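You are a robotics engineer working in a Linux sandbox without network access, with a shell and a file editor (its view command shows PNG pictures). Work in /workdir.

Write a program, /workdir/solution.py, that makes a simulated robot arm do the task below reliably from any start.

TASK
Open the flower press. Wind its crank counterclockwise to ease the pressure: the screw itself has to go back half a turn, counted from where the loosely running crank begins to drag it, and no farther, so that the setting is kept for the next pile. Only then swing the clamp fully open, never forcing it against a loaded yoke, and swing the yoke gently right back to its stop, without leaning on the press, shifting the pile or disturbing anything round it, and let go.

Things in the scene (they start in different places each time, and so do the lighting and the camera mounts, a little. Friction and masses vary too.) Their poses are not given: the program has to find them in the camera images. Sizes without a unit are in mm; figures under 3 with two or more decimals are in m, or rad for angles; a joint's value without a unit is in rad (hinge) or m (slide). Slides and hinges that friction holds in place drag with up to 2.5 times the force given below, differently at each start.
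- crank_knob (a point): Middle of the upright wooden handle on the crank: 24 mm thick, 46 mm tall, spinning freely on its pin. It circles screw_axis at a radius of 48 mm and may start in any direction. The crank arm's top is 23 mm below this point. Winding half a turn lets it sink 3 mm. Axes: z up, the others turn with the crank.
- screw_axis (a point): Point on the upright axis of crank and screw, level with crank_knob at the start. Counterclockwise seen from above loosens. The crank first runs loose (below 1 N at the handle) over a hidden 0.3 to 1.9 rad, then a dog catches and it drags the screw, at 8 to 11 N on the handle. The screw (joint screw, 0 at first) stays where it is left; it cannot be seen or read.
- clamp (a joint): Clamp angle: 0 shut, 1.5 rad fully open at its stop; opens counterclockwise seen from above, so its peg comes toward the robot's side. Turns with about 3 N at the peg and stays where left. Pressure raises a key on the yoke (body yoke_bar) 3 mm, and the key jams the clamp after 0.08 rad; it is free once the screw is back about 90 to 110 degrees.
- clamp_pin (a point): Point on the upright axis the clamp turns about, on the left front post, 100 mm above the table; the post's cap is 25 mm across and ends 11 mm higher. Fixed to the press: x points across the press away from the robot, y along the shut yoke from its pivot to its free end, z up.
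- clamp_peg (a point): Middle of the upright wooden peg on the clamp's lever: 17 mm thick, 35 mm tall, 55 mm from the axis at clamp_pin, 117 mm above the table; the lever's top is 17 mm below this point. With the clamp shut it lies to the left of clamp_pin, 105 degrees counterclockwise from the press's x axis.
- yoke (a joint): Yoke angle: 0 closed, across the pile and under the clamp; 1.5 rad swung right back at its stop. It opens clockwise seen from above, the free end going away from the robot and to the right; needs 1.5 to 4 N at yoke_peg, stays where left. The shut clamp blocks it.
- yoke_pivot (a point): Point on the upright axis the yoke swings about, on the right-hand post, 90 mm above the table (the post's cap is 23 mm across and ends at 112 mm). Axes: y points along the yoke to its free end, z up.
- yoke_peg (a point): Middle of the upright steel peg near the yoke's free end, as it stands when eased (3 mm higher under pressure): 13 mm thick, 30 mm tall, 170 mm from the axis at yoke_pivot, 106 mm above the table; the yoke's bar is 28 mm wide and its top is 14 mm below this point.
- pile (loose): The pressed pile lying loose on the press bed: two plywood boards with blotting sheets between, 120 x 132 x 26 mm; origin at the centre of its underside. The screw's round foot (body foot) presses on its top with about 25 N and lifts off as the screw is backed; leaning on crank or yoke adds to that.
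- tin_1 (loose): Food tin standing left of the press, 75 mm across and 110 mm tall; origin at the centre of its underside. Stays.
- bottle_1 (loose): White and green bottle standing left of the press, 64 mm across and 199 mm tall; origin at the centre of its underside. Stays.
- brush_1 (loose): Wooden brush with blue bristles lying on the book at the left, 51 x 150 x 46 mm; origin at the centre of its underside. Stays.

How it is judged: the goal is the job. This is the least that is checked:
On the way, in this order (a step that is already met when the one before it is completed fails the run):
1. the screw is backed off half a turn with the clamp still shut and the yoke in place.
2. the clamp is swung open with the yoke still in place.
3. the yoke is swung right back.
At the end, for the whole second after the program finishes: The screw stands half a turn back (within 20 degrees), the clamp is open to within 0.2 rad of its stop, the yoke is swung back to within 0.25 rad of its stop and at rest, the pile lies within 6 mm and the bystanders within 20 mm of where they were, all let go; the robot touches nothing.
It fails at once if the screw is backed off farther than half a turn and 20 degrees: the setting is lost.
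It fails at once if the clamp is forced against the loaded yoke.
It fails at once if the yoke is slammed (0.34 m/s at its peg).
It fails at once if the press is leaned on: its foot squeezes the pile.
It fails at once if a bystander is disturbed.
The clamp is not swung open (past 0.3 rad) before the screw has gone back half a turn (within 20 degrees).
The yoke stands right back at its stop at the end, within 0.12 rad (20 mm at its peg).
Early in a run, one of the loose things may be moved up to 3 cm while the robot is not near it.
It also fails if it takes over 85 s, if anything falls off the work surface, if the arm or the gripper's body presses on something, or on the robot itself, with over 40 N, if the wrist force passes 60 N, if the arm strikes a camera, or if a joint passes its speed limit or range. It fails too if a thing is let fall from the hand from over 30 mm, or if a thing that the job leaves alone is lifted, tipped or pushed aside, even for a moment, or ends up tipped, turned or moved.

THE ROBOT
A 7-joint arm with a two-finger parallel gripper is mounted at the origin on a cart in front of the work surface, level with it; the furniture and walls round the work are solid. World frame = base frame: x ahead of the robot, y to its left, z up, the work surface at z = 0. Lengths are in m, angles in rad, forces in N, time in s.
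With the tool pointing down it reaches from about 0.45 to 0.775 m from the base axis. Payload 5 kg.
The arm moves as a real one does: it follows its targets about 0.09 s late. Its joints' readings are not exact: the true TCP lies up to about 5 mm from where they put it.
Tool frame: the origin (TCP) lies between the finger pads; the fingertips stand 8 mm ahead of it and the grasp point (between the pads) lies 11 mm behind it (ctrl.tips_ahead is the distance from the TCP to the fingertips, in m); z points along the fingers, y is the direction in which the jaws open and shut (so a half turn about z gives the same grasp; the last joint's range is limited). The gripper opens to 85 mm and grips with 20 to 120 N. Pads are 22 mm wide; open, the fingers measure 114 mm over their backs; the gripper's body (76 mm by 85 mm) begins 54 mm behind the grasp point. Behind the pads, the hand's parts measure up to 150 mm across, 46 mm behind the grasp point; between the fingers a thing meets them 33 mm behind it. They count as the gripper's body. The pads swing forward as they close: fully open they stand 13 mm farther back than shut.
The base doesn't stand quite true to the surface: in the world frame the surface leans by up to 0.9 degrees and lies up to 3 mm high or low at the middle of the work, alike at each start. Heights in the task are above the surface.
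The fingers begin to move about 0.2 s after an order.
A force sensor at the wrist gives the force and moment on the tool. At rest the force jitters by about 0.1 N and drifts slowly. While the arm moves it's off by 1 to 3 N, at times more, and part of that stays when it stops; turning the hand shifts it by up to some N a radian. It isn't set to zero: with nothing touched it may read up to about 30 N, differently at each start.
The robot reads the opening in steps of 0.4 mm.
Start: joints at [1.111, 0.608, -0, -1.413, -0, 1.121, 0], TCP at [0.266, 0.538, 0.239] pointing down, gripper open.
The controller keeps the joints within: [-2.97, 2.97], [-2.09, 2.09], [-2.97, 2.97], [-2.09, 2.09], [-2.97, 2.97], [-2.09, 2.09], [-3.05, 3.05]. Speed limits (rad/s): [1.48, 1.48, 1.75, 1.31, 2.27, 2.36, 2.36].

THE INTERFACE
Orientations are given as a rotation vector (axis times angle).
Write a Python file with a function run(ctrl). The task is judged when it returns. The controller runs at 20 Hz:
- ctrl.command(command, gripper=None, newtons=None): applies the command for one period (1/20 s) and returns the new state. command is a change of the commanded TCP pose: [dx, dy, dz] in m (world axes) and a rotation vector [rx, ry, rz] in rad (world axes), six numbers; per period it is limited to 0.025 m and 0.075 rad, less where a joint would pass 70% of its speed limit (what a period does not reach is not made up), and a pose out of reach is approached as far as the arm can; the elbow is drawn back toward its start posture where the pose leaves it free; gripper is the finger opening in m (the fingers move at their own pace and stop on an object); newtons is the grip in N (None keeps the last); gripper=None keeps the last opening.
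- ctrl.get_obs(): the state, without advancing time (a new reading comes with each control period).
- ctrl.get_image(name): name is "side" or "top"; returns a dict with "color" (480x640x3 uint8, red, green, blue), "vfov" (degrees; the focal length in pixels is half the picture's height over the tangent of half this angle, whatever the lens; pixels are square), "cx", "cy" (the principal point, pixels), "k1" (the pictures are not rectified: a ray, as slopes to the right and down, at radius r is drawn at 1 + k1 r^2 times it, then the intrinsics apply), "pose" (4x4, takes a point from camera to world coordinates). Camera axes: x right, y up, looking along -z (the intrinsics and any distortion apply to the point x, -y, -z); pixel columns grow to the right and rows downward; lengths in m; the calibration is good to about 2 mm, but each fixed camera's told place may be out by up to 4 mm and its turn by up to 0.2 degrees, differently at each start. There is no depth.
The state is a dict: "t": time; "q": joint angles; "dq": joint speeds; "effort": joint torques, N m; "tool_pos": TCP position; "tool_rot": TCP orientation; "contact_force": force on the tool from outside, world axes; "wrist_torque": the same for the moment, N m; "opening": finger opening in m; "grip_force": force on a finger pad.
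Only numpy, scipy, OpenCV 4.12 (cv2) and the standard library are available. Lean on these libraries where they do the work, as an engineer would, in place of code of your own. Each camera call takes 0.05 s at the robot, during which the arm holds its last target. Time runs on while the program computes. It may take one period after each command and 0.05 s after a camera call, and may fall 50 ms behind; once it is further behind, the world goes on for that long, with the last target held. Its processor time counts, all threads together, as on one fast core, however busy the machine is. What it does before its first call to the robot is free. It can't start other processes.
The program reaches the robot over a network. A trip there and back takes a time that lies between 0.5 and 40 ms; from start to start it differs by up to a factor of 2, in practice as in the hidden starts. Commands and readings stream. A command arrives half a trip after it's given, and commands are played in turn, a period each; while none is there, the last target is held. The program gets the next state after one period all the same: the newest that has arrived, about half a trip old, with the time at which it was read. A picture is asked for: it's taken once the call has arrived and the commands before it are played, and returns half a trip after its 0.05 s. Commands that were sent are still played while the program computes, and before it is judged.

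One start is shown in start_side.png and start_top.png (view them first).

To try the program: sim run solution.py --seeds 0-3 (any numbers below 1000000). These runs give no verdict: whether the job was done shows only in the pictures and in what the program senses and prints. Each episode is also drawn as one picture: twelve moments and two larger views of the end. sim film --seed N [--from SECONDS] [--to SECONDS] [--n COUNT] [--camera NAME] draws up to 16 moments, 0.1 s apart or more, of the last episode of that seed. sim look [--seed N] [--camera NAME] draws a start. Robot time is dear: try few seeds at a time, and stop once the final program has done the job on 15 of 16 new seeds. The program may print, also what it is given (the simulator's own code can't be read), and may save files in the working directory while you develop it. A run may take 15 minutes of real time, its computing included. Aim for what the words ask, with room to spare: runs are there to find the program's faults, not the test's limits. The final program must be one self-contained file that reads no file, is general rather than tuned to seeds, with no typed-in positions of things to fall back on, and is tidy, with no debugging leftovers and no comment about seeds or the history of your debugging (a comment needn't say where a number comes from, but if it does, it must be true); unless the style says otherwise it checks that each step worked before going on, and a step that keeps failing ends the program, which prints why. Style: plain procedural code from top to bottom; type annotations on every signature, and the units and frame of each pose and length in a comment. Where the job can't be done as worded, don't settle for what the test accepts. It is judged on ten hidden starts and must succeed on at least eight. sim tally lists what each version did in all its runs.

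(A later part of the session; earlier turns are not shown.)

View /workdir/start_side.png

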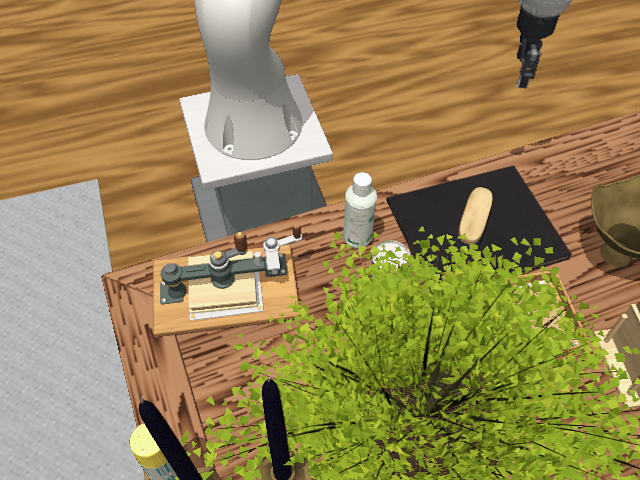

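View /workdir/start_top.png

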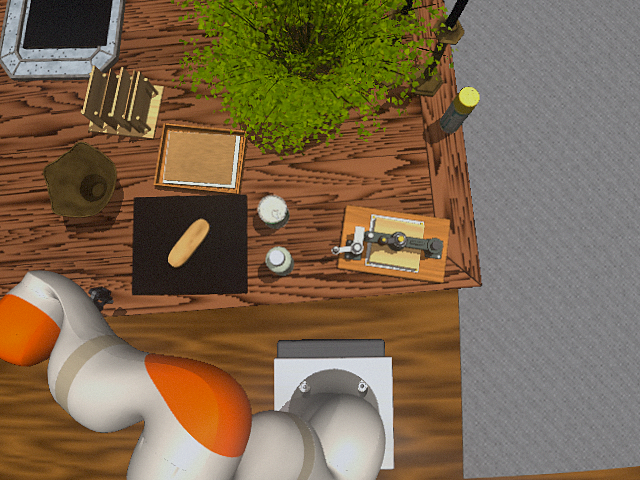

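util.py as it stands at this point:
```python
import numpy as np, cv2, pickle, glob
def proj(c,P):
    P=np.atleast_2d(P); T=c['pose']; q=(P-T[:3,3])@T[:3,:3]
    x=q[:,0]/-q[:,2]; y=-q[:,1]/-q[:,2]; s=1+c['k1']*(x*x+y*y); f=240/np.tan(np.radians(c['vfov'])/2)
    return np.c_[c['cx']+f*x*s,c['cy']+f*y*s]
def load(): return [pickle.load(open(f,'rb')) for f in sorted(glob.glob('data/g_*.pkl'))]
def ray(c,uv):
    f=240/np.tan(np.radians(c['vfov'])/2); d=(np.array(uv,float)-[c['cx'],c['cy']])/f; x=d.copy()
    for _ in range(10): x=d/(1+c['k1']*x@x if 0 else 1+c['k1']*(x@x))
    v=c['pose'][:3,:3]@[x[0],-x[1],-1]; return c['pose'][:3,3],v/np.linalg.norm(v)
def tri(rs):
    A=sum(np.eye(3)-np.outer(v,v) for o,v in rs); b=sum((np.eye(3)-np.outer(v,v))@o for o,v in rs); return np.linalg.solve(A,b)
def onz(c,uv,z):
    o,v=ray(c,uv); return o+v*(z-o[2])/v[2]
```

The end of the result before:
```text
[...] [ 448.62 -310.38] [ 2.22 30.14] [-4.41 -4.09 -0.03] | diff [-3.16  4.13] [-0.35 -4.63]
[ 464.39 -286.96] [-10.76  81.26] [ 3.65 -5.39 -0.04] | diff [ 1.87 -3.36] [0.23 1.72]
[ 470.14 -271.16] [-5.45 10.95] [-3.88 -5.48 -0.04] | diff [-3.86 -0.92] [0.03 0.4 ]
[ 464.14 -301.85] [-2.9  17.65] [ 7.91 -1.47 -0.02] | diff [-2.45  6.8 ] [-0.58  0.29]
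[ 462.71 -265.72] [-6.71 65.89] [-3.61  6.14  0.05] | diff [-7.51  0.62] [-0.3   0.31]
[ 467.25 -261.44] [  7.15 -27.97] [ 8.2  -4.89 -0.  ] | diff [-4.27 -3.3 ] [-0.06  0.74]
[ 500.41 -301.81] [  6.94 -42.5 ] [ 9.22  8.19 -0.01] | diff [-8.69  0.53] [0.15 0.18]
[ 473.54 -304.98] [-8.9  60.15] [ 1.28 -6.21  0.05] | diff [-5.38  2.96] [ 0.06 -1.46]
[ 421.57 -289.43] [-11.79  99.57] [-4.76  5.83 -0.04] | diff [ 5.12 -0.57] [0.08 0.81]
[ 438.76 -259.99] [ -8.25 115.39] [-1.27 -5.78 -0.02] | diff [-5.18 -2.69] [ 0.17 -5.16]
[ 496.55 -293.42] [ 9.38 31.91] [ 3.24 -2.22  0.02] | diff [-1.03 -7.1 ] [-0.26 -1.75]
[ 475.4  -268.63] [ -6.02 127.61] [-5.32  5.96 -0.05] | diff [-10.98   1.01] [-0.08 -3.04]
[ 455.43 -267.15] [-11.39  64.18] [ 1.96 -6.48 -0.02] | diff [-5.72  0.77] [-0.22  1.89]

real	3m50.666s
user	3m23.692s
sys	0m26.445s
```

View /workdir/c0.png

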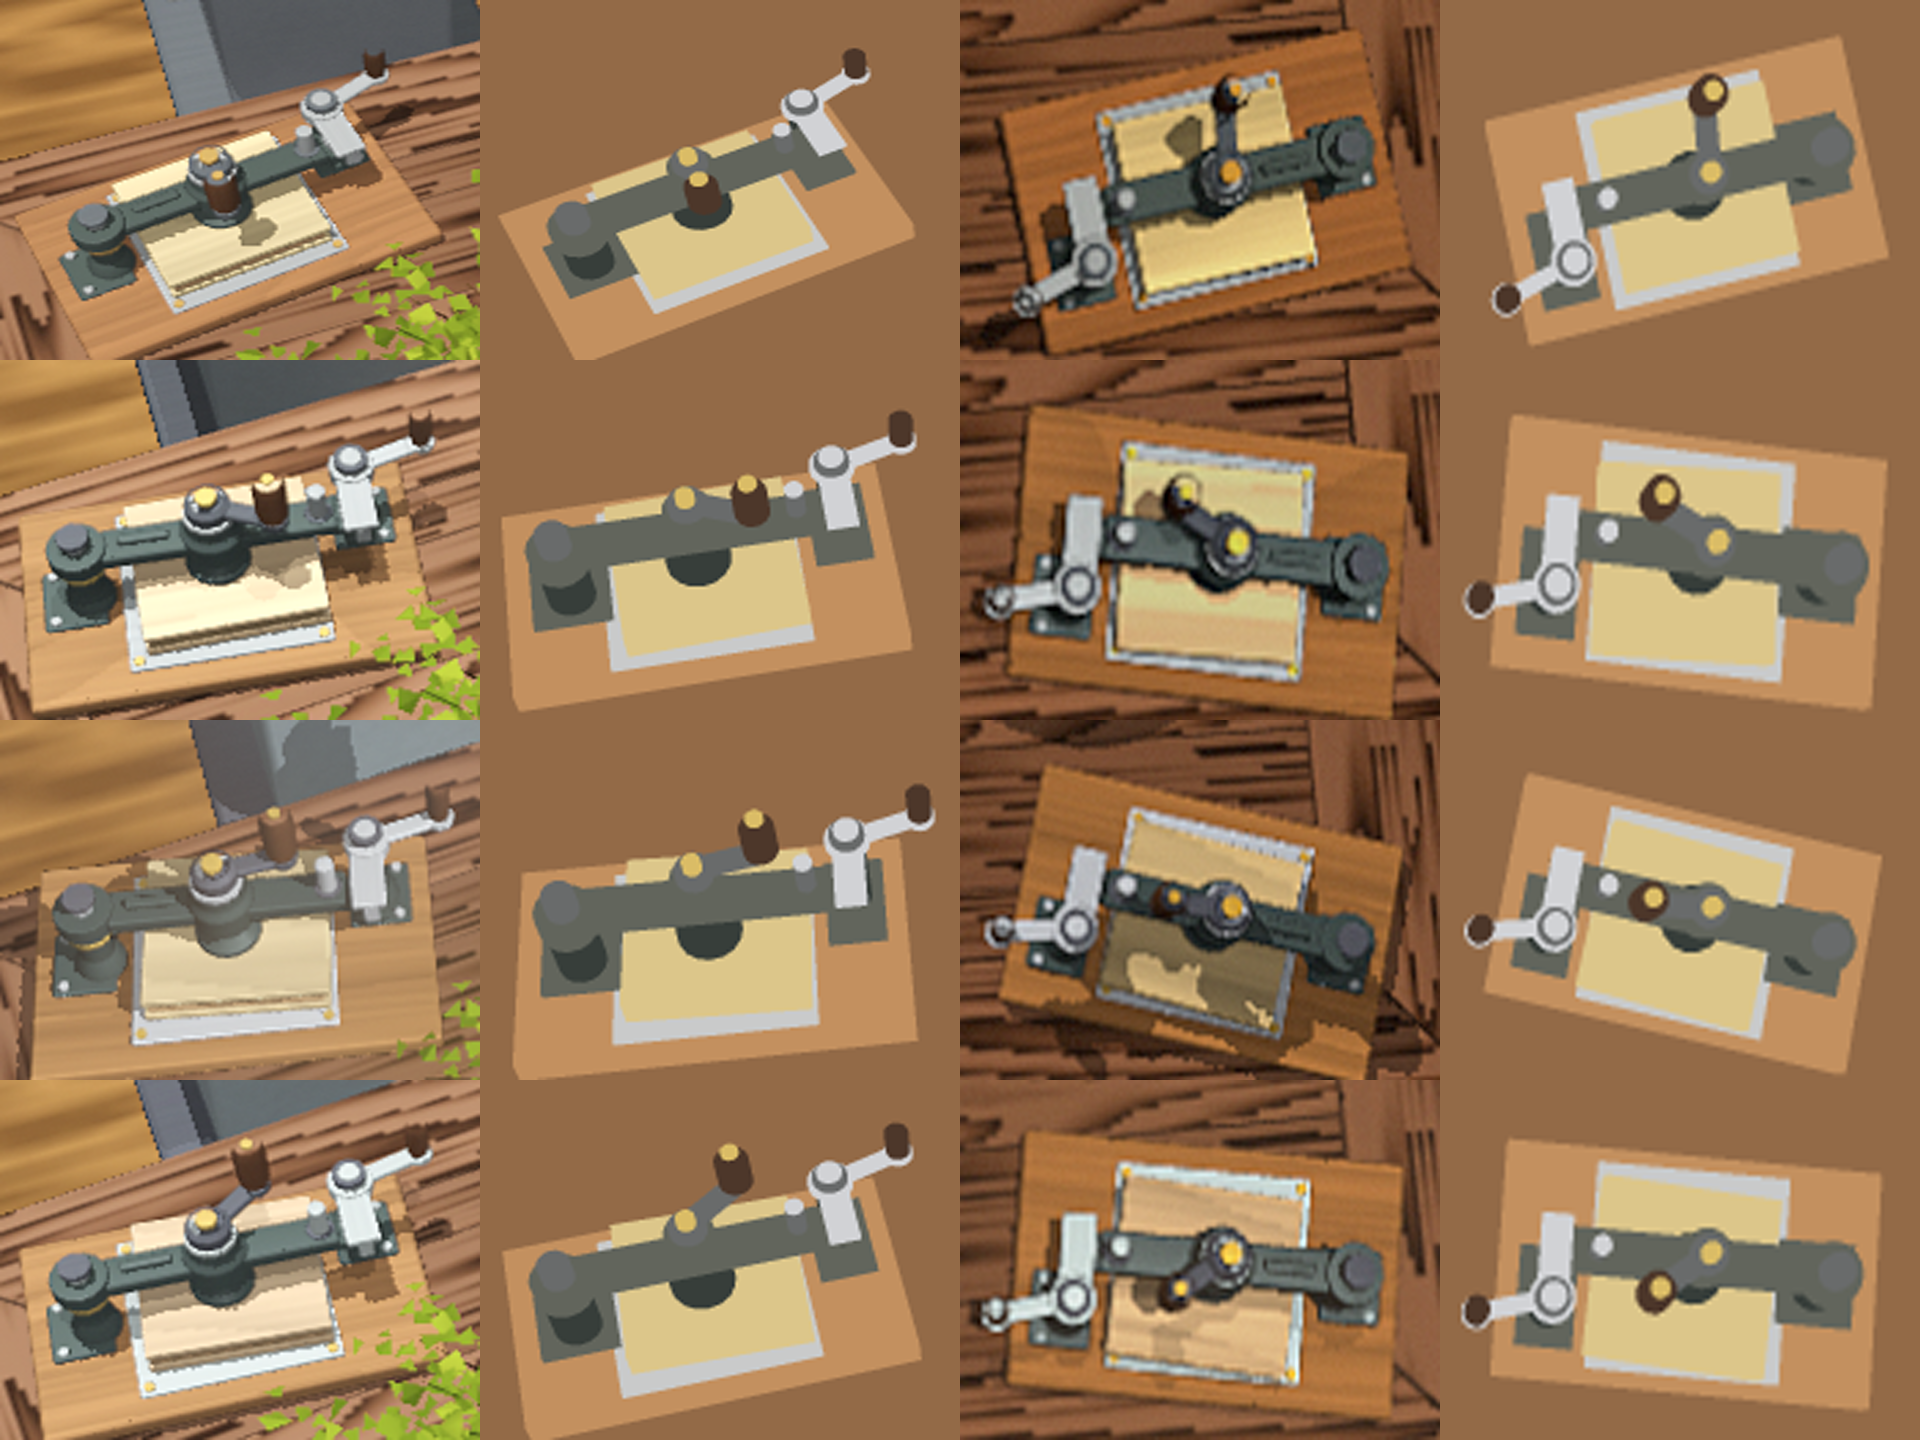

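```bash
cd /workdir; cat > solution.py <<'E'
"""Open the flower press: ease the screw half a turn, open the clamp, swing the yoke back.

The press is found by fitting a drawing of it to both cameras, then located in the arm's own
coordinates by touching the cap of the yoke's post. The dog and both stops are found by force.

Units are m, rad, N and s unless a comment says otherwise. Frames and poses:
  world  the robot's base frame.
  press  origin on the table under the yoke's pivot, x across the press away from the robot,
         y along the shut yoke, z up.
  frame  [x, y, z, yaw]: the press frame in the world.
  hand   [x, y, z, heading, tilt]: the TCP in the world, the bearing of the jaws' axis, and the
         lean about that axis (positive moves the wrist toward heading + 90 degrees).
  state  [x, y, yaw, crank, clamp, yoke, pile x, pile y, pile yaw]: the press frame in the world,
         the crank's bearing from the press's x axis, the two joint angles, and the pile's offset
         from the middle of the bed in the press frame.
"""
from typing import Any

import cv2
import numpy as np
from scipy.optimize import approx_fprime, least_squares
from scipy.spatial.transform import Rotation

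PERIOD = 0.05  # s

# The press (m and rad, press frame).
CAP_TOP = 0.112
CAP_WIDTH = 0.023
SCREW_AXIS = np.array([0.0, 0.095])
CRANK_RADIUS = 0.048
KNOB_WIDTH = 0.024
SINK_PER_RAD = 0.003 / np.pi
PLAY_RANGE = (0.3, 1.9)
CLAMP_AXIS = np.array([-0.034, 0.200])
CLAMP_RADIUS = 0.055
CLAMP_BEARING = np.radians(105)
YOKE_RADIUS = 0.170
STOP_ANGLE = 1.5

# TCP heights (m, press frame).
KNOB_HEIGHT = 0.157
CLEAR_HEIGHT = 0.210  # fingertips above the crank's handle
TRAVEL_HEIGHT = 0.290  # fingertips above the bystanders

# The two levers. axis, radius, width of the peg and TCP height: m, press frame; bearing of the shut
# peg: rad, press frame; sense: +1 counterclockwise; lean of the wrist outward from the axis: rad;
# speed at the peg: m/s; most force it may take while moving: N.
# The inward lean keeps the clamp's peg within reach; the outward one clears the crank's handle.
CLAMP = {"name": "clamp", "axis": CLAMP_AXIS, "radius": CLAMP_RADIUS, "bearing": CLAMP_BEARING,
         "sense": 1, "width": 0.017, "height": 0.123, "lean": -0.44, "speed": 0.022, "most": 13.0}
YOKE = {"name": "yoke", "axis": np.zeros(2), "radius": YOKE_RADIUS, "bearing": np.pi / 2,
        "sense": -1, "width": 0.013, "height": 0.113, "lean": 0.15, "speed": 0.050, "most": 18.0}

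TOUCH_SPEED = 0.008  # m/s
TOUCH_FORCE = 4.0  # N
BUMP_FORCE = 12.0  # N, ends a move that should touch nothing
GIVE = 0.0003  # m/s per N, how fast the hand yields while it holds the handle

# Colours of the drawing (red, green, blue).
TABLE, BOARD, BED, PILE = (148, 106, 72), (195, 144, 95), (201, 202, 202), (220, 198, 138)
IRON, SHADE, GREY, STEEL = (88, 98, 92), (55, 62, 58), (105, 107, 112), (209, 210, 213)
BRASS, WOOD = (218, 188, 102), (77, 55, 42)

# Indices into a state, and the step by which each entry is varied in a fit (m or rad).
PRESS_POSE, CRANK, CLAMP_ANGLE, YOKE_ANGLE, PILE_POSE = [0, 1, 2], 3, 4, 5, [6, 7, 8]
FIT_STEPS = np.array([0.001, 0.001, 0.008, 0.03, 0.03, 0.01, 0.001, 0.001, 0.015])


# ---------------------------------------------------------------- geometry

def unit(bearing: float) -> np.ndarray:
    """Level unit vector [x, y, 0] at a bearing (rad)."""
    return np.array([np.cos(bearing), np.sin(bearing), 0.0])


def turned(points: np.ndarray, angle: float) -> np.ndarray:
    """Plane points turned counterclockwise about the origin by an angle (rad)."""
    cos, sin = np.cos(angle), np.sin(angle)
    return points @ np.array([[cos, sin], [-sin, cos]])


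def to_world(frame: np.ndarray, point: np.ndarray, height: float) -> np.ndarray:
    """World position (m) of a plane point and a height (m, press frame)."""
    return frame[:3] + np.append(turned(point, frame[3]), height)


def wrapped(angle: float, period: float = 2 * np.pi) -> float:
    """The equivalent angle (rad) nearest zero."""
    return (angle + period / 2) % period - period / 2


# ---------------------------------------------------------------- seeing

def disc(x: float, y: float, radius: float) -> np.ndarray:
    """Outline of a circle, in the units given."""
    angles = np.linspace(0, 2 * np.pi, 16, endpoint=False)
    return np.column_stack([x + radius * np.cos(angles), y + radius * np.sin(angles)])


def box(x0: float, x1: float, y0: float, y1: float) -> np.ndarray:
    """Outline of a rectangle, in the units given."""
    return np.array([[x0, y0], [x1, y0], [x1, y1], [x0, y1]], float)


def press_parts(state: np.ndarray) -> list[tuple[np.ndarray, tuple]]:
    """The press as upright prisms, lowest first: (corners in m, world frame; colour)."""
    # Outlines, bottoms and tops below are in mm, press frame.
    bed, pin = 1000 * SCREW_AXIS, 1000 * CLAMP_AXIS
    swing, jaw = -state[YOKE_ANGLE], state[CLAMP_ANGLE]
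    screw, lever, crank = turned(bed, swing), jaw + CLAMP_BEARING, state[CRANK] + swing
    pile = turned(box(-60, 60, -66, 66), state[8]) + bed + 1000 * state[6:8]
    prisms = [
        (box(-83, 83, -47, 237), 0, 18, BOARD),
        (box(-71, 71, -73, 73) + bed, 18, 21, BED),
        (box(-27, 27, -27, 27), 18, 25, IRON),
        (box(-60, 14, 179, 221), 18, 25, IRON),
        (pile, 21, 47, PILE),
        (disc(0, 0, 17), 25, 72, SHADE),
        (disc(*pin, 12), 25, 90, SHADE),
        (disc(*screw, 23.5), 47, 55, SHADE),
        (disc(*screw, 18), 62, 90, SHADE),
        (turned(box(-14, 14, 0, 210), swing), 78, 94, IRON),
        (disc(0, 0, 21), 70, 97, IRON),
        (disc(*screw, 18), 90, 114, IRON),
        (disc(0, 0, 11.5), 97, 112, GREY),
        (turned(box(0, 54, -11, 11), jaw) + pin, 93, 100, STEEL),
        (turned(box(0, 55, -6, 6), lever) + pin, 93, 100, STEEL),
        (turned(disc(55, 0, 10), lever) + pin, 93, 100, STEEL),
        (disc(*pin, 16), 93, 100, STEEL),
        (disc(*pin, 12.5), 100, 106, GREY),
        (disc(*pin, 9), 108, 111, STEEL),
        (turned(disc(55, 0, 8), lever) + pin, 100, 124, WOOD),
        (turned(disc(0, 170, 6.5), swing), 95, 122, GREY),
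        (turned(disc(0, 170, 6.5), swing), 122, 124, STEEL),
        (disc(*screw, 14), 114, 129, GREY),
        (turned(box(0, 48, -7, 7), crank) + screw, 124, 130, GREY),
        (disc(*screw, 6.5), 129, 137, BRASS),
        (turned(disc(48, 0, 11), crank) + screw, 130, 160, WOOD),
        (turned(disc(48, 0, 5), crank) + screw, 174, 177, BRASS),
    ]
    parts = []
    for outline, bottom, top, colour in prisms:
        plan = turned(outline / 1000, state[2]) + state[:2]
        heights = np.repeat([bottom / 1000, top / 1000], len(plan))
        parts.append((np.column_stack([np.vstack([plan, plan]), heights]), colour))
    return parts


def project(camera: dict, points: np.ndarray) -> np.ndarray:
    """Pixels (column, row) of points (m, world frame)."""
    local = (points - camera["pose"][:3, 3]) @ camera["pose"][:3, :3]
    slopes = local[:, :2] * [1, -1] / -local[:, 2:]
    slopes *= 1 + camera["k1"] * np.sum(slopes ** 2, axis=1, keepdims=True)
    focal = camera["color"].shape[0] / 2 / np.tan(np.radians(camera["vfov"]) / 2)
    return focal * slopes + [camera["cx"], camera["cy"]]


def draw(camera: dict, state: np.ndarray, window: tuple) -> np.ndarray:
    """What the camera would show of the press in a window (column, row, width, height; pixels)."""
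    fine = 3
    picture = np.tile(np.uint8(TABLE), (window[3] * fine, window[2] * fine, 1))
    for corners, colour in press_parts(state):
        pixels = (project(camera, corners) - window[:2] + 0.5) * fine - 0.5
        cv2.fillConvexPoly(picture, cv2.convexHull(np.int32(np.rint(pixels * 16))), colour, shift=4)
    return cv2.resize(picture, window[2:], interpolation=cv2.INTER_AREA)


def features(picture: np.ndarray) -> np.ndarray:
    """Two colour ratios and log brightness per pixel; lighting does little but shift them."""
    red, green, blue = cv2.split(np.float32(picture) + 8)
    total = red + green + blue
    channels = [3 * (red - blue) / total, 4 * (red - green) / total, 0.5 * np.log(total / 384)]
    return cv2.GaussianBlur(cv2.merge(channels), (0, 0), 0.8)


def take_view(ctrl: Any, name: str) -> dict:
    """A camera's calibration, with the features of three pictures averaged against noise."""
    shots = [ctrl.get_image(name) for _ in range(3)]
    return {**shots[0], "features": features(np.mean([shot["color"] for shot in shots], axis=0))}


def region(camera: dict, state: np.ndarray) -> tuple[tuple, np.ndarray]:
    """The window (pixels) round the press, and the mask of the press within it."""
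    pixels = np.int32(project(camera, np.vstack([corners for corners, _ in press_parts(state)])))
    mask = np.zeros(camera["color"].shape[:2], np.uint8)
    cv2.fillConvexPoly(mask, cv2.convexHull(pixels), 1)
    mask = cv2.dilate(mask, np.ones((7, 7), np.uint8))
    column, row, width, height = cv2.boundingRect(mask)
    return (column, row, width, height), mask[row:row + height, column:column + width] > 0


def mismatch(camera: dict, state: np.ndarray, window: tuple, mask: np.ndarray) -> np.ndarray:
    """Drawing minus picture, with shadows and other outliers weighted down."""
    column, row, width, height = window
    seen = camera["features"][row:row + height, column:column + width]
    error = (features(draw(camera, state, window)) - seen)[mask]
    error -= error.mean(axis=0)
    return np.float64(error / np.sqrt(np.sqrt(1 + (error / 0.2) ** 2))).ravel()


def refine(camera: dict, state: np.ndarray, free: list[int]) -> np.ndarray:
    """The state with its free entries fitted to the picture."""
    window, mask = region(camera, state)
    basis = np.diag(FIT_STEPS)[free]

    def residual(steps: np.ndarray) -> np.ndarray:
        return mismatch(camera, state + steps @ basis, window, mask)

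    def slope(steps: np.ndarray) -> np.ndarray:
        return approx_fprime(steps, residual, 0.7)

    fit = least_squares(residual, np.zeros(len(free)), slope, x_scale=3.0, ftol=1e-3, max_nfev=8)
    return state + fit.x @ basis


def scan(cameras: list[dict], states: list[np.ndarray], entry: int, values: np.ndarray) -> float:
    """The value (rad) of one state entry that suits all the cameras best."""
    costs = np.zeros(len(values))
    for camera, state in zip(cameras, states):
        window, mask = region(camera, state)
        trial = state.copy()
        for index, trial[entry] in enumerate(values):
            costs[index] += np.mean(mismatch(camera, trial, window, mask) ** 2)
    return float(values[np.argmin(costs)])


def search(camera: dict) -> tuple[np.ndarray, float]:
    """Rough state of the shut press anywhere before the robot, and the match's correlation."""
    cell, height = 0.003, 0.09  # m: the pixel size and world height of a plan view
    xs, ys = np.arange(0.2, 0.95, cell), np.arange(-0.7, 0.7, cell)  # m, world frame
    grid = np.stack(np.meshgrid(xs, ys, [height], indexing="ij"), axis=-1).reshape(-1, 3)
    pixels = np.float32(project(camera, grid)).reshape(len(xs), len(ys), 2)
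    plan = cv2.remap(camera["features"], pixels, None, cv2.INTER_LINEAR)
    half = 46  # cells from the template's middle to its edge
    best, best_score = np.zeros(9), -1.0
    for yaw in np.radians(np.arange(-48, 49, 6)):
        state = np.zeros(9)
        state[PRESS_POSE] = *-turned(SCREW_AXIS, yaw), yaw
        template = np.tile(np.uint8(TABLE), (2 * half + 1, 2 * half + 1, 1))
        for corners, colour in press_parts(state):
            outline = np.int32(np.rint(corners[:, 1::-1] / cell + half))
            cv2.fillConvexPoly(template, cv2.convexHull(outline), colour)
        scores = cv2.matchTemplate(plan, features(template), cv2.TM_CCOEFF_NORMED)
        _, score, _, (column, row) = cv2.minMaxLoc(scores)
        if score > best_score:
            state[:2] += xs[row + half], ys[column + half]
            best, best_score = state, score
    return best, best_score


def find_press(ctrl: Any) -> list[np.ndarray]:
    """The state of the shut press as the top and the side camera each see it."""
    for _ in range(3):
        cameras = [take_view(ctrl, "top"), take_view(ctrl, "side")]
        rough, score = search(cameras[0])
        top = refine(cameras[0], rough, PRESS_POSE)
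        states = [top, refine(cameras[1], top, PRESS_POSE)]
        crank = scan(cameras, states, CRANK, np.radians(np.arange(-180, 180, 12)))
        for state in states:
            state[CRANK] = crank
        top, side = [refine(camera, state, PRESS_POSE + [CRANK] + PILE_POSE)
                     for camera, state in zip(cameras, states)]
        gap = np.abs(top - side)
        if score > 0.4 and np.hypot(*gap[:2]) < 0.025 and gap[2] < 0.04 and gap[CRANK] < 0.3:
            return [top, side]
    raise RuntimeError(f"the press was not found (match {score:.2f}, cameras differ by {gap[:4]})")


def inspect(ctrl: Any, before: list[np.ndarray]) -> np.ndarray:
    """The state of the opened press, averaged over both cameras."""
    cameras = [take_view(ctrl, "top"), take_view(ctrl, "side")]
    states = [state.copy() for state in before]
    swings, turn = np.linspace(0, STOP_ANGLE, 11), np.radians(np.arange(-180, 180, 15))
    for entry, values in ((YOKE_ANGLE, swings), (CLAMP_ANGLE, swings), (CRANK, turn)):
        value = scan(cameras, states, entry, values)
        for state in states:
            state[entry] = value
    free = [CRANK, CLAMP_ANGLE, YOKE_ANGLE] + PILE_POSE
    return np.mean([refine(camera, state, free) for camera, state in zip(cameras, states)], axis=0)


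# ---------------------------------------------------------------- moving and feeling

def orientation(hand: np.ndarray) -> Rotation:
    """The tool's orientation (world frame) for a hand pose."""
    return Rotation.from_euler("ZY", [hand[3] - np.pi / 2, np.pi - hand[4]])


def step(ctrl: Any, hand: np.ndarray, target: np.ndarray) -> dict:
    """Command one period's move. Like every mover below, updates the commanded `hand` in place."""
    turn = orientation(target) * orientation(hand).inv()
    obs = ctrl.command(np.concatenate([target[:3] - hand[:3], turn.as_rotvec()]))
    hand[:] = target
    return obs


def rest(ctrl: Any, periods: int) -> np.ndarray:
    """Hold still; returns the force reading (N, world frame) over the last three periods."""
    forces = [ctrl.command(np.zeros(6))["contact_force"] for _ in range(periods)]
    return np.mean(forces[-3:], axis=0)


def set_jaws(ctrl: Any, opening: float, newtons: float = 20.0) -> None:
    """Order a finger opening (m) without waiting for it."""
    ctrl.command(np.zeros(6), gripper=opening, newtons=newtons)


def move(ctrl: Any, hand: np.ndarray, goal: np.ndarray, speed: float = 0.25,
         zero: np.ndarray | None = None) -> bool:
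    """Move straight to a hand pose at a peak speed (m/s).

    Given the free-hanging force `zero` (N, world frame), turns back on a bump and returns False.
    """
    start = hand.copy()
    way = goal - start
    length = np.linalg.norm(way[:3])
    seconds = max(np.pi / 2 * max(length / speed, np.linalg.norm(way[3:]) / 1.1), 2.5 * length ** 0.5)
    count = max(int(np.ceil(seconds / PERIOD)), 3)
    for share in (1 - np.cos(np.linspace(0, np.pi, count + 1)[1:])) / 2:
        obs = step(ctrl, hand, start + share * way)
        if zero is not None and np.linalg.norm(obs["contact_force"] - zero) > BUMP_FORCE:
            step(ctrl, hand, hand - 0.004 * way / length)
            move(ctrl, hand, start)
            return False
    return True


def shifted(hand: np.ndarray, offset: np.ndarray) -> np.ndarray:
    """A hand pose displaced by an offset (m, world frame)."""
    return hand + np.append(offset, [0.0, 0.0])


def at_height(hand: np.ndarray, height: float) -> np.ndarray:
    """A hand pose moved up or down to a height (m, world frame)."""
    return np.array([hand[0], hand[1], height, hand[3], hand[4]])


def settle(ctrl: Any, hand: np.ndarray) -> np.ndarray:
    """Come to rest in free air on the commanded pose; returns the force reading (N, world frame)."""
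    for _ in range(4):
        zero = rest(ctrl, 7)
        obs = ctrl.get_obs()
        miss = hand[:3] - obs["tool_pos"]
        twist = (orientation(hand) * Rotation.from_rotvec(obs["tool_rot"]).inv()).as_rotvec()
        if np.linalg.norm(miss) < 0.001 and np.linalg.norm(twist) < 0.01:
            return zero
        for _ in range(5):
            ctrl.command(np.concatenate([miss, twist]) / 5)
    raise RuntimeError(f"the arm does not reach {hand[:3].round(3)}")


def lower_onto(ctrl: Any, hand: np.ndarray, goal: np.ndarray, clear: float, what: str) -> None:
    """Cross at a clear height (m, world frame), then lower the open fingers round something."""
    move(ctrl, hand, at_height(goal, clear))
    move(ctrl, hand, shifted(goal, [0, 0, 0.032]))
    for aside in (0.0, 0.005, -0.005):  # m, along the jaws' axis
        trial = shifted(goal, aside * unit(goal[3]))
        move(ctrl, hand, at_height(trial, hand[2]))
        if move(ctrl, hand, trial, 0.04, settle(ctrl, hand)):
            return
    raise RuntimeError(f"the fingers keep bumping on the way down to {what}")


def touch(ctrl: Any, hand: np.ndarray, direction: np.ndarray, reach: float) -> np.ndarray:
    """Creep up to `reach` (m) along a world direction; returns the TCP at contact (m, world frame)."""
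    zero = settle(ctrl, hand)
    for _ in range(int(reach / (TOUCH_SPEED * PERIOD))):
        obs = step(ctrl, hand, shifted(hand, direction * TOUCH_SPEED * PERIOD))
        if (zero - obs["contact_force"]) @ direction > TOUCH_FORCE:
            step(ctrl, hand, shifted(hand, -0.003 * direction))
            return obs["tool_pos"]
    raise RuntimeError("the cap of the yoke's post is not where the cameras saw it")


def jaw_heading(bearing: float, position: np.ndarray, turn: float = 0.0) -> float:
    """The heading (rad) along a bearing that keeps the last joint nearest the middle of its range,
    at a position (m, world frame) and with a turn (rad) still to come."""
    neutral = np.arctan2(position[1], position[0]) - np.pi / 2 - turn / 2
    return neutral + wrapped(bearing - neutral, np.pi)


# ---------------------------------------------------------------- the steps of the job

def feel_post(ctrl: Any, hand: np.ndarray, seen: np.ndarray) -> np.ndarray:
    """Correct the seen press frame by touching the top and two sides of the pivot's cap."""
    cap = to_world(seen, np.zeros(2), CAP_TOP)
    heading = seen[3] - np.pi / 4  # diagonal jaws stay clear of the crank wherever it points
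    set_jaws(ctrl, 0.0)
    move(ctrl, hand, at_height(hand, TRAVEL_HEIGHT))
    move(ctrl, hand, np.array([*cap[:2], TRAVEL_HEIGHT, heading, 0.0]), 0.33)
    move(ctrl, hand, at_height(hand, cap[2] + ctrl.tips_ahead + 0.014))
    cap[2] = touch(ctrl, hand, np.array([0.0, 0.0, -1.0]), 0.028)[2] - ctrl.tips_ahead
    above, beside = cap[2] + ctrl.tips_ahead + np.array([0.005, -0.008])
    set_jaws(ctrl, 0.052)
    for bearing in (heading, heading - np.pi / 2):
        move(ctrl, hand, at_height(hand, above))
        move(ctrl, hand, np.array([*cap[:2], above, bearing, 0.0]))
        rest(ctrl, 6)
        if not move(ctrl, hand, at_height(hand, beside), 0.025, settle(ctrl, hand)):
            raise RuntimeError("the fingers do not pass the cap of the yoke's post")
        contact = touch(ctrl, hand, unit(bearing), 0.030)
        slack = (ctrl.get_obs()["opening"] - CAP_WIDTH) / 2
        cap += ((contact - cap) @ unit(bearing) - slack) * unit(bearing)
    move(ctrl, hand, at_height(hand, cap[2] - CAP_TOP + CLEAR_HEIGHT))
    return np.array([*cap[:2], cap[2] - CAP_TOP, seen[3]])


def grip_knob(ctrl: Any, hand: np.ndarray, frame: np.ndarray, bearing: float) -> np.ndarray:
    """Grip the handle, which stands at a world bearing (rad) from the screw, without loading it.

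    Returns the free-hanging force reading (N, world frame).
    """
    knob = to_world(frame, SCREW_AXIS, KNOB_HEIGHT) + CRANK_RADIUS * unit(bearing)
    clear = frame[2] + CLEAR_HEIGHT
    for _ in range(2):
        set_jaws(ctrl, 0.046)
        lower_onto(ctrl, hand, np.array([*knob, jaw_heading(bearing, knob), 0.0]), clear, "the handle")
        zero = rest(ctrl, 6)
        for opening in [*np.linspace(0.032, 0.020, 16), *np.zeros(14)]:
            load = ctrl.get_obs()["contact_force"] - zero
            give = np.clip(GIVE * load, -0.005, 0.005) * PERIOD
            ctrl.command(np.append(give, np.zeros(3)), gripper=opening, newtons=45.0)
            hand[:3] += give
        if abs(ctrl.get_obs()["opening"] - KNOB_WIDTH) < 0.004:
            return zero
        set_jaws(ctrl, 0.046)
        rest(ctrl, 10)
        move(ctrl, hand, at_height(hand, clear))
    raise RuntimeError("the fingers do not close on the crank's handle")


def find_catch(angles: np.ndarray, drags: np.ndarray) -> tuple[float, float]:
    """The crank angle (rad) at which the drag steps up most, and the size of the step (N)."""
    trials = np.arange(PLAY_RANGE[0] - 0.15, PLAY_RANGE[1] + 0.25, 0.01)
    rises = [drags[(angles > at) & (angles < at + 0.3)].mean()
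             - drags[(angles <= at) & (angles > at - 0.3)].mean() for at in trials]
    return float(trials[np.argmax(rises)]), float(np.max(rises))


def wind_crank(ctrl: Any, hand: np.ndarray, frame: np.ndarray, bearing: float) -> None:
    """Wind the crank from a world bearing (rad) through its play and half a turn more, and let go."""
    zero = grip_knob(ctrl, hand, frame, bearing)
    centre = hand[:3] - CRANK_RADIUS * unit(bearing)  # m, world frame: of the TCP's circle
    survey = PLAY_RANGE[1] + 0.6  # rad: surely past the catch, and surely short of the end
    angle, rate, goal, catch = 0.0, 0.0, PLAY_RANGE[0] + np.pi, None
    angles, drags = [], []
    while angle < goal:
        rate = min(rate + 1.0 * PERIOD, 0.45, np.sqrt(1.0 * (goal - angle)) + 0.03)  # rad/s
        angle += rate * PERIOD
        outward, ahead = unit(bearing + angle), unit(bearing + angle + np.pi / 2)
        obs = step(ctrl, hand, np.append(centre + CRANK_RADIUS * outward, hand[3:]))
        load = obs["contact_force"] - zero
        arm = obs["tool_pos"] - centre
        reached = angle + np.arctan2(arm @ ahead, arm @ outward)
        outward, ahead = unit(bearing + reached), unit(bearing + reached + np.pi / 2)
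        angles.append(reached)
        drags.append(-load @ ahead)
        centre += GIVE * PERIOD * (load + drags[-1] * ahead)
        if drags[-1] > 6.0:
            centre[2] -= SINK_PER_RAD * rate * PERIOD
        if np.linalg.norm(load) > 42.0 or load[2] > 15.0:
            raise RuntimeError(f"the crank binds after {reached:.2f} rad (load {load.round(1)} N)")
        if abs(obs["opening"] - KNOB_WIDTH) > 0.004:
            raise RuntimeError(f"the handle slipped out after {reached:.2f} rad")
        if catch is None and reached > survey:
            catch, rise = find_catch(np.array(angles), np.array(drags))
            if rise < 3.5:
                raise RuntimeError(f"the dog was not felt to catch (largest step {rise:.1f} N)")
            goal = catch + np.pi
    rest(ctrl, 5)
    print(f"crank: drag rose {rise:.1f} N at {catch:.2f} rad; wound on to {angle:.2f} rad")
    move(ctrl, hand, shifted(hand, -0.001 * ahead))
    set_jaws(ctrl, 0.042)
    rest(ctrl, 12)
    move(ctrl, hand, at_height(hand, frame[2] + CLEAR_HEIGHT))


def lever_pose(frame: np.ndarray, lever: dict, angle: float, lead: float) -> np.ndarray:
    """The hand pose astride a lever's peg at a joint angle (rad), `lead` (m) ahead of the peg."""
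    axis = to_world(frame, lever["axis"], lever["height"])
    shut, turn = frame[3] + lever["bearing"], lever["sense"] * angle
    heading = jaw_heading(shut + np.pi / 2, axis, lever["sense"] * STOP_ANGLE) + turn
    outward, ahead = unit(shut + turn), lever["sense"] * unit(shut + turn + np.pi / 2)
    tilt = lever["lean"] * (unit(heading + np.pi / 2) @ outward)
    return np.array([*(axis + lever["radius"] * outward + lead * ahead), heading, tilt])


def swing_lever(ctrl: Any, hand: np.ndarray, frame: np.ndarray, lever: dict) -> None:
    """Push a lever's peg round to its stop with one pad of the open hand, and withdraw.

    Nothing is gripped, so the hand can neither lean on the lever nor strain its axis.
    """
    slack = 0.007  # m, between the peg and each pad
    radius, clear = lever["radius"], frame[2] + CLEAR_HEIGHT
    set_jaws(ctrl, lever["width"] + 2 * slack)
    lower_onto(ctrl, hand, lever_pose(frame, lever, 0.0, 0.0), clear, f"the {lever['name']}'s peg")
    zero = rest(ctrl, 6)
    move(ctrl, hand, lever_pose(frame, lever, 0.0, slack - 0.003))
    creep_from = STOP_ANGLE - 0.009 / radius
    angle, speed, drags, stopped = 0.0, 0.0, [], False
    lead = slack - 0.003
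    while not stopped and angle < STOP_ANGLE + 0.012 / radius:
        room = radius * max(min(angle - 0.08, creep_from - angle), 0.0)  # m, to the key or the stop
        speed = min(lever["speed"], np.sqrt(TOUCH_SPEED ** 2 + 0.12 * room))
        if lead < slack:
            lead += speed * PERIOD
        else:
            angle += speed * PERIOD / radius
        obs = step(ctrl, hand, lever_pose(frame, lever, angle, lead))
        ahead = lever["sense"] * unit(frame[3] + lever["bearing"] + lever["sense"] * angle + np.pi / 2)
        drags.append((zero - obs["contact_force"]) @ ahead)
        if angle > creep_from:
            stopped = drags[-1] > np.median(drags[-25:]) + 5.0
        else:
            stopped = drags[-1] > lever["most"]
    step(ctrl, hand, lever_pose(frame, lever, angle, slack - 0.003))
    move(ctrl, hand, lever_pose(frame, lever, angle, -0.002))
    move(ctrl, hand, at_height(hand, clear))
    if not stopped:
        raise RuntimeError(f"the {lever['name']}'s stop was not felt")
    if angle < creep_from:
        raise RuntimeError(f"the {lever['name']} jams at {angle:.2f} rad")
    print(f"{lever['name']}: drag {np.median(drags):.1f} N, stop felt at {angle:.2f} rad")


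def run(ctrl: Any) -> None:
    """Do the job, or print why it had to be given up."""
    obs = ctrl.get_obs()
    jaws = Rotation.from_rotvec(obs["tool_rot"]).apply([0, 1, 0])
    hand = np.array([*obs["tool_pos"], np.arctan2(jaws[1], jaws[0]), 0.0])
    home = at_height(hand, TRAVEL_HEIGHT)
    try:
        states = find_press(ctrl)
        before = np.mean(states, axis=0)
        seen = np.array([*before[:2], 0.0, states[0][2]])  # yaw from above is free of parallax
        frame = feel_post(ctrl, hand, seen)
        print(f"press: at {frame.round(3)}, {(1000 * (frame - seen)[:3]).round(1)} mm from where seen")

        wind_crank(ctrl, hand, frame, frame[3] + before[CRANK])
        swing_lever(ctrl, hand, frame, CLAMP)
        swing_lever(ctrl, hand, frame, YOKE)

        move(ctrl, hand, at_height(hand, TRAVEL_HEIGHT))
        move(ctrl, hand, home, 0.33)
        after = inspect(ctrl, states)
        print(f"seen at the end: crank turned {(after - before)[CRANK] % (2 * np.pi):.2f} rad, "
              f"clamp {after[CLAMP_ANGLE]:.2f} rad, yoke {after[YOKE_ANGLE]:.2f} rad, "
              f"pile moved {1000 * np.hypot(*(after - before)[6:8]):.1f} mm")
    except RuntimeError as error:
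        print(f"gave up: {error}")
E
cat > tv.py <<'E'
from util import load
import solution as S, numpy as np, time, pickle
np.set_printoptions(precision=1,suppress=True,linewidth=160)
P=pickle.load(open('cal.pkl','rb'))[2]
class C:
    def __init__(s,d): s.d=d;s.i=0
    def get_image(s,n): s.i+=1; return s.d[n][s.i%3]
for i,d in enumerate(load()):
    t=time.process_time();a,b=S.find_press(C(d));t=time.process_time()-t
    sc=S.search(S.take_view(C(d),'top'))[1]
    k=np.array([1000,1000,57.3,57.3]);r=P[2*i+1][:4]*[1,1,57.3,57.3]
    print(i,'%.1fs %.2f'%(t,sc),a[:4]*k,'vs cal',a[:4]*k-r,'side-top',(b-a)[:4]*k,a[6:8]*1000,b[6:8]*1000)
print(S.orientation(np.array([0,0,0,.3,.2])).as_matrix().round(2)*10)
E
OMP_NUM_THREADS=1 python3 tv.py
```

```text
0 2.6s 0.80 [ 482.  -256.7   11.4   -8.1] vs cal [0.3 0.1 0.1 0.2] side-top [ 1.  -4.5  0.6 -1.6] [-0.2 -2. ] [-4.6 -0.4]
1 1.8s 0.82 [ 439.9 -300.3  -10.3   11.3] vs cal [ 0.1  0.  -0.   1.4] side-top [ 1.   3.2  0.5 -0.6] [3.9 2.7] [0.  0.9]
2 2.2s 0.82 [ 454.2 -302.3  -12.4   73.4] vs cal [ 0.   0.1 -0.1  1.4] side-top [-5.2  4.2  1.1 -1.7] [5.7 4.4] [1.8 4.6]
3 2.0s 0.79 [ 448.9 -310.2    2.3   30.8] vs cal [0.3 0.2 0.1 0.6] side-top [-1.9  4.7  0.5 -6.9] [-4.  -3.5] [-5.4 -1.1]
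4 1.8s 0.82 [ 464.3 -286.8  -10.9   82.3] vs cal [-0.1  0.2 -0.1  1. ] side-top [ 3.1 -2.8  1.  -2.1] [ 2.9 -4.6] [-0.2 -1.4]
5 2.0s 0.81 [ 470.1 -271.3   -5.6   13.2] vs cal [ 0.  -0.1 -0.1  2.2] side-top [-2.  -0.3  0.9 -2.8] [-2.9 -4.8] [-7.  -1.6]
6 1.9s 0.82 [ 464.5 -301.8   -2.9   18.9] vs cal [0.4 0.1 0.  1.3] side-top [-1.1  7.2  0.1 -1.9] [8.3 0.6] [3.5 1. ]
7 2.0s 0.80 [ 462.2 -265.6   -7.    67.7] vs cal [-0.5  0.2 -0.3  1.8] side-top [-5.3  0.9  0.7 -3.3] [-2.   4.6] [-3.9  4.9]
8 2.2s 0.82 [ 467.9 -261.2    7.3  -27.2] vs cal [0.6 0.3 0.2 0.8] side-top [-1.4 -2.4  1.5  0.9] [ 8.  -4.8] [ 2.5 -2.1]
Traceback (most recent call last):
  File "/workdir/tv.py", line 9, in <module>
    t=time.process_time();a,b=S.find_press(C(d));t=time.process_time()-t
                              ~~~~~~~~~~~~^^^^^^
  File "/workdir/solution.py", line 266, in find_press
    raise RuntimeError(f"the press was not found (match {score:.2f}, cameras differ by {gap[:4]})")
RuntimeError: the press was not found (match 0.79, cameras differ by [0. 0. 0. 0.])
```

```bash
cd /workdir; python3 - <<'E'
s=open('solution.py').read()
s=s.replace('''def find_press(ctrl''','''def align(camera: dict, state: np.ndarray) -> np.ndarray:
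    """The state slid over the table, by up to 24 mm each way, to where this camera sees the press."""
    window, _ = region(camera, state)
    column, row, width, height = window
    margin = 12  # pixels
    padded = cv2.copyMakeBorder(camera["features"], *[margin] * 4, cv2.BORDER_REPLICATE)
    patch = padded[row:row + height + 2 * margin, column:column + width + 2 * margin]
    scores = cv2.matchTemplate(patch, features(draw(camera, state, window)), cv2.TM_CCOEFF_NORMED)
    shift = np.array(cv2.minMaxLoc(scores)[3]) - margin
    pixels = project(camera, np.append(state[:2], 0.07) + 0.01 * np.eye(3, k=-1))
    slid = state.copy()
    slid[:2] += 0.01 * np.linalg.solve((pixels[1:] - pixels[0]).T, shift)
    return slid


def find_press(ctrl''').replace(", by up to 24 mm each way,",", by a few pixels,")
s=s.replace("refine(cameras[1], top, PRESS_POSE)]","refine(cameras[1], align(cameras[1], top), PRESS_POSE)]")
s=s.replace("ftol=1e-3, max_nfev=8","ftol=2e-4, max_nfev=10")
s=s.replace("approx_fprime(steps, residual, 0.7)","approx_fprime(steps, residual, 0.5)")
open('solution.py','w').write(s)
E
sed -i 's/precision=1/precision=2/' tv.py; OMP_NUM_THREADS=1 python3 tv.py
```

```text
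0 2.6s 0.80 [ 481.79 -256.56   11.28   -7.03] vs cal [ 0.07  0.23 -0.01  1.24] side-top [-0.37 -5.06 -0.12 -1.59] [-0.62 -3.17] [-3.66  0.15]
1 2.2s 0.82 [ 439.93 -300.22  -10.29   11.27] vs cal [ 0.18  0.13 -0.02  1.31] side-top [ 0.83  3.24  0.4  -0.87] [3.62 2.34] [0.02 1.22]
2 2.3s 0.82 [ 454.22 -302.21  -12.39   73.75] vs cal [ 0.02  0.27 -0.16  1.68] side-top [-6.89  4.22  0.48 -1.93] [5.65 4.26] [2.39 2.93]
3 2.0s 0.79 [ 448.68 -310.07    2.19   29.37] vs cal [ 0.06  0.31 -0.03 -0.78] side-top [-4.21  4.36 -0.39 -4.55] [-3.89 -3.64] [-4.47 -1.11]
4 2.2s 0.82 [ 464.35 -286.77  -10.9    82.53] vs cal [-0.04  0.19 -0.14  1.27] side-top [ 1.03 -2.9   0.32 -2.77] [ 4.22 -4.96] [ 0.65 -2.08]
5 2.2s 0.81 [ 470.18 -271.15   -5.54   12.71] vs cal [ 0.05  0.01 -0.09  1.76] side-top [-4.77 -0.35 -0.13 -1.41] [-3.02 -4.78] [-6.   -1.88]
6 2.1s 0.82 [ 464.5  -301.69   -2.89   18.49] vs cal [0.36 0.16 0.01 0.83] side-top [-2.35  7.04 -0.28 -1.02] [7.44 0.8 ] [4.11 1.2 ]
7 2.0s 0.80 [ 462.32 -265.59   -6.97   68.04] vs cal [-0.39  0.13 -0.26  2.15] side-top [-6.95  0.96  0.05 -3.42] [-1.84  3.78] [-3.26  3.98]
8 2.0s 0.82 [ 467.89 -261.14    7.32  -27.68] vs cal [0.64 0.3  0.17 0.3 ] side-top [-3.97 -3.08  0.17  2.59] [ 7.9  -4.96] [ 3.27 -1.49]
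9 2.0s 0.79 [ 500.73 -301.79    6.94  -42.26] vs cal [ 0.32  0.02 -0.    0.25] side-top [-8.87  1.44  0.51 -1.85] [4.39 3.44] [1.44 1.23]
10 1.9s 0.81 [ 473.69 -304.87   -8.93   61.29] vs cal [ 0.15  0.11 -0.03  1.14] side-top [-5.88  3.41  0.21 -3.6 ] [ 0.73 -6.08] [-0.38 -3.52]
11 2.0s 0.80 [ 421.22 -289.08  -12.    100.38] vs cal [-0.36  0.35 -0.21  0.8 ] side-top [ 5.48 -0.31  0.54 -2.58] [-3.94  6.11] [-5.31  2.92]
12 2.1s 0.81 [ 438.84 -260.15   -8.27  115.79] vs cal [ 0.08 -0.16 -0.01  0.39] side-top [-5.82 -2.05  0.06 -7.29] [ 0.19 -5.56] [-3.01 -4.62]
13 2.0s 0.80 [ 496.62 -293.38    9.29   33.96] vs cal [ 0.07  0.04 -0.09  2.04] side-top [-1.36 -6.71  0.01 -4.11] [ 3.34 -1.62] [0.28 0.57]
14 2.4s 0.79 [ 475.86 -268.24   -5.94  128.68] vs cal [0.46 0.4  0.08 1.06] side-top [-12.09   1.1   -0.31  -5.22] [-5.43  5.78] [-6.19  5.17]
15 2.2s 0.81 [ 456.19 -266.91  -11.29   66.8 ] vs cal [0.76 0.24 0.11 2.61] side-top [-6.91  1.07 -0.42 -2.03] [ 2.61 -7.07] [-0.5  -5.42]
[[-2.9  9.6  0.6]
 [ 9.4  3.  -1.9]
 [-2.   0.  -9.8]]
```

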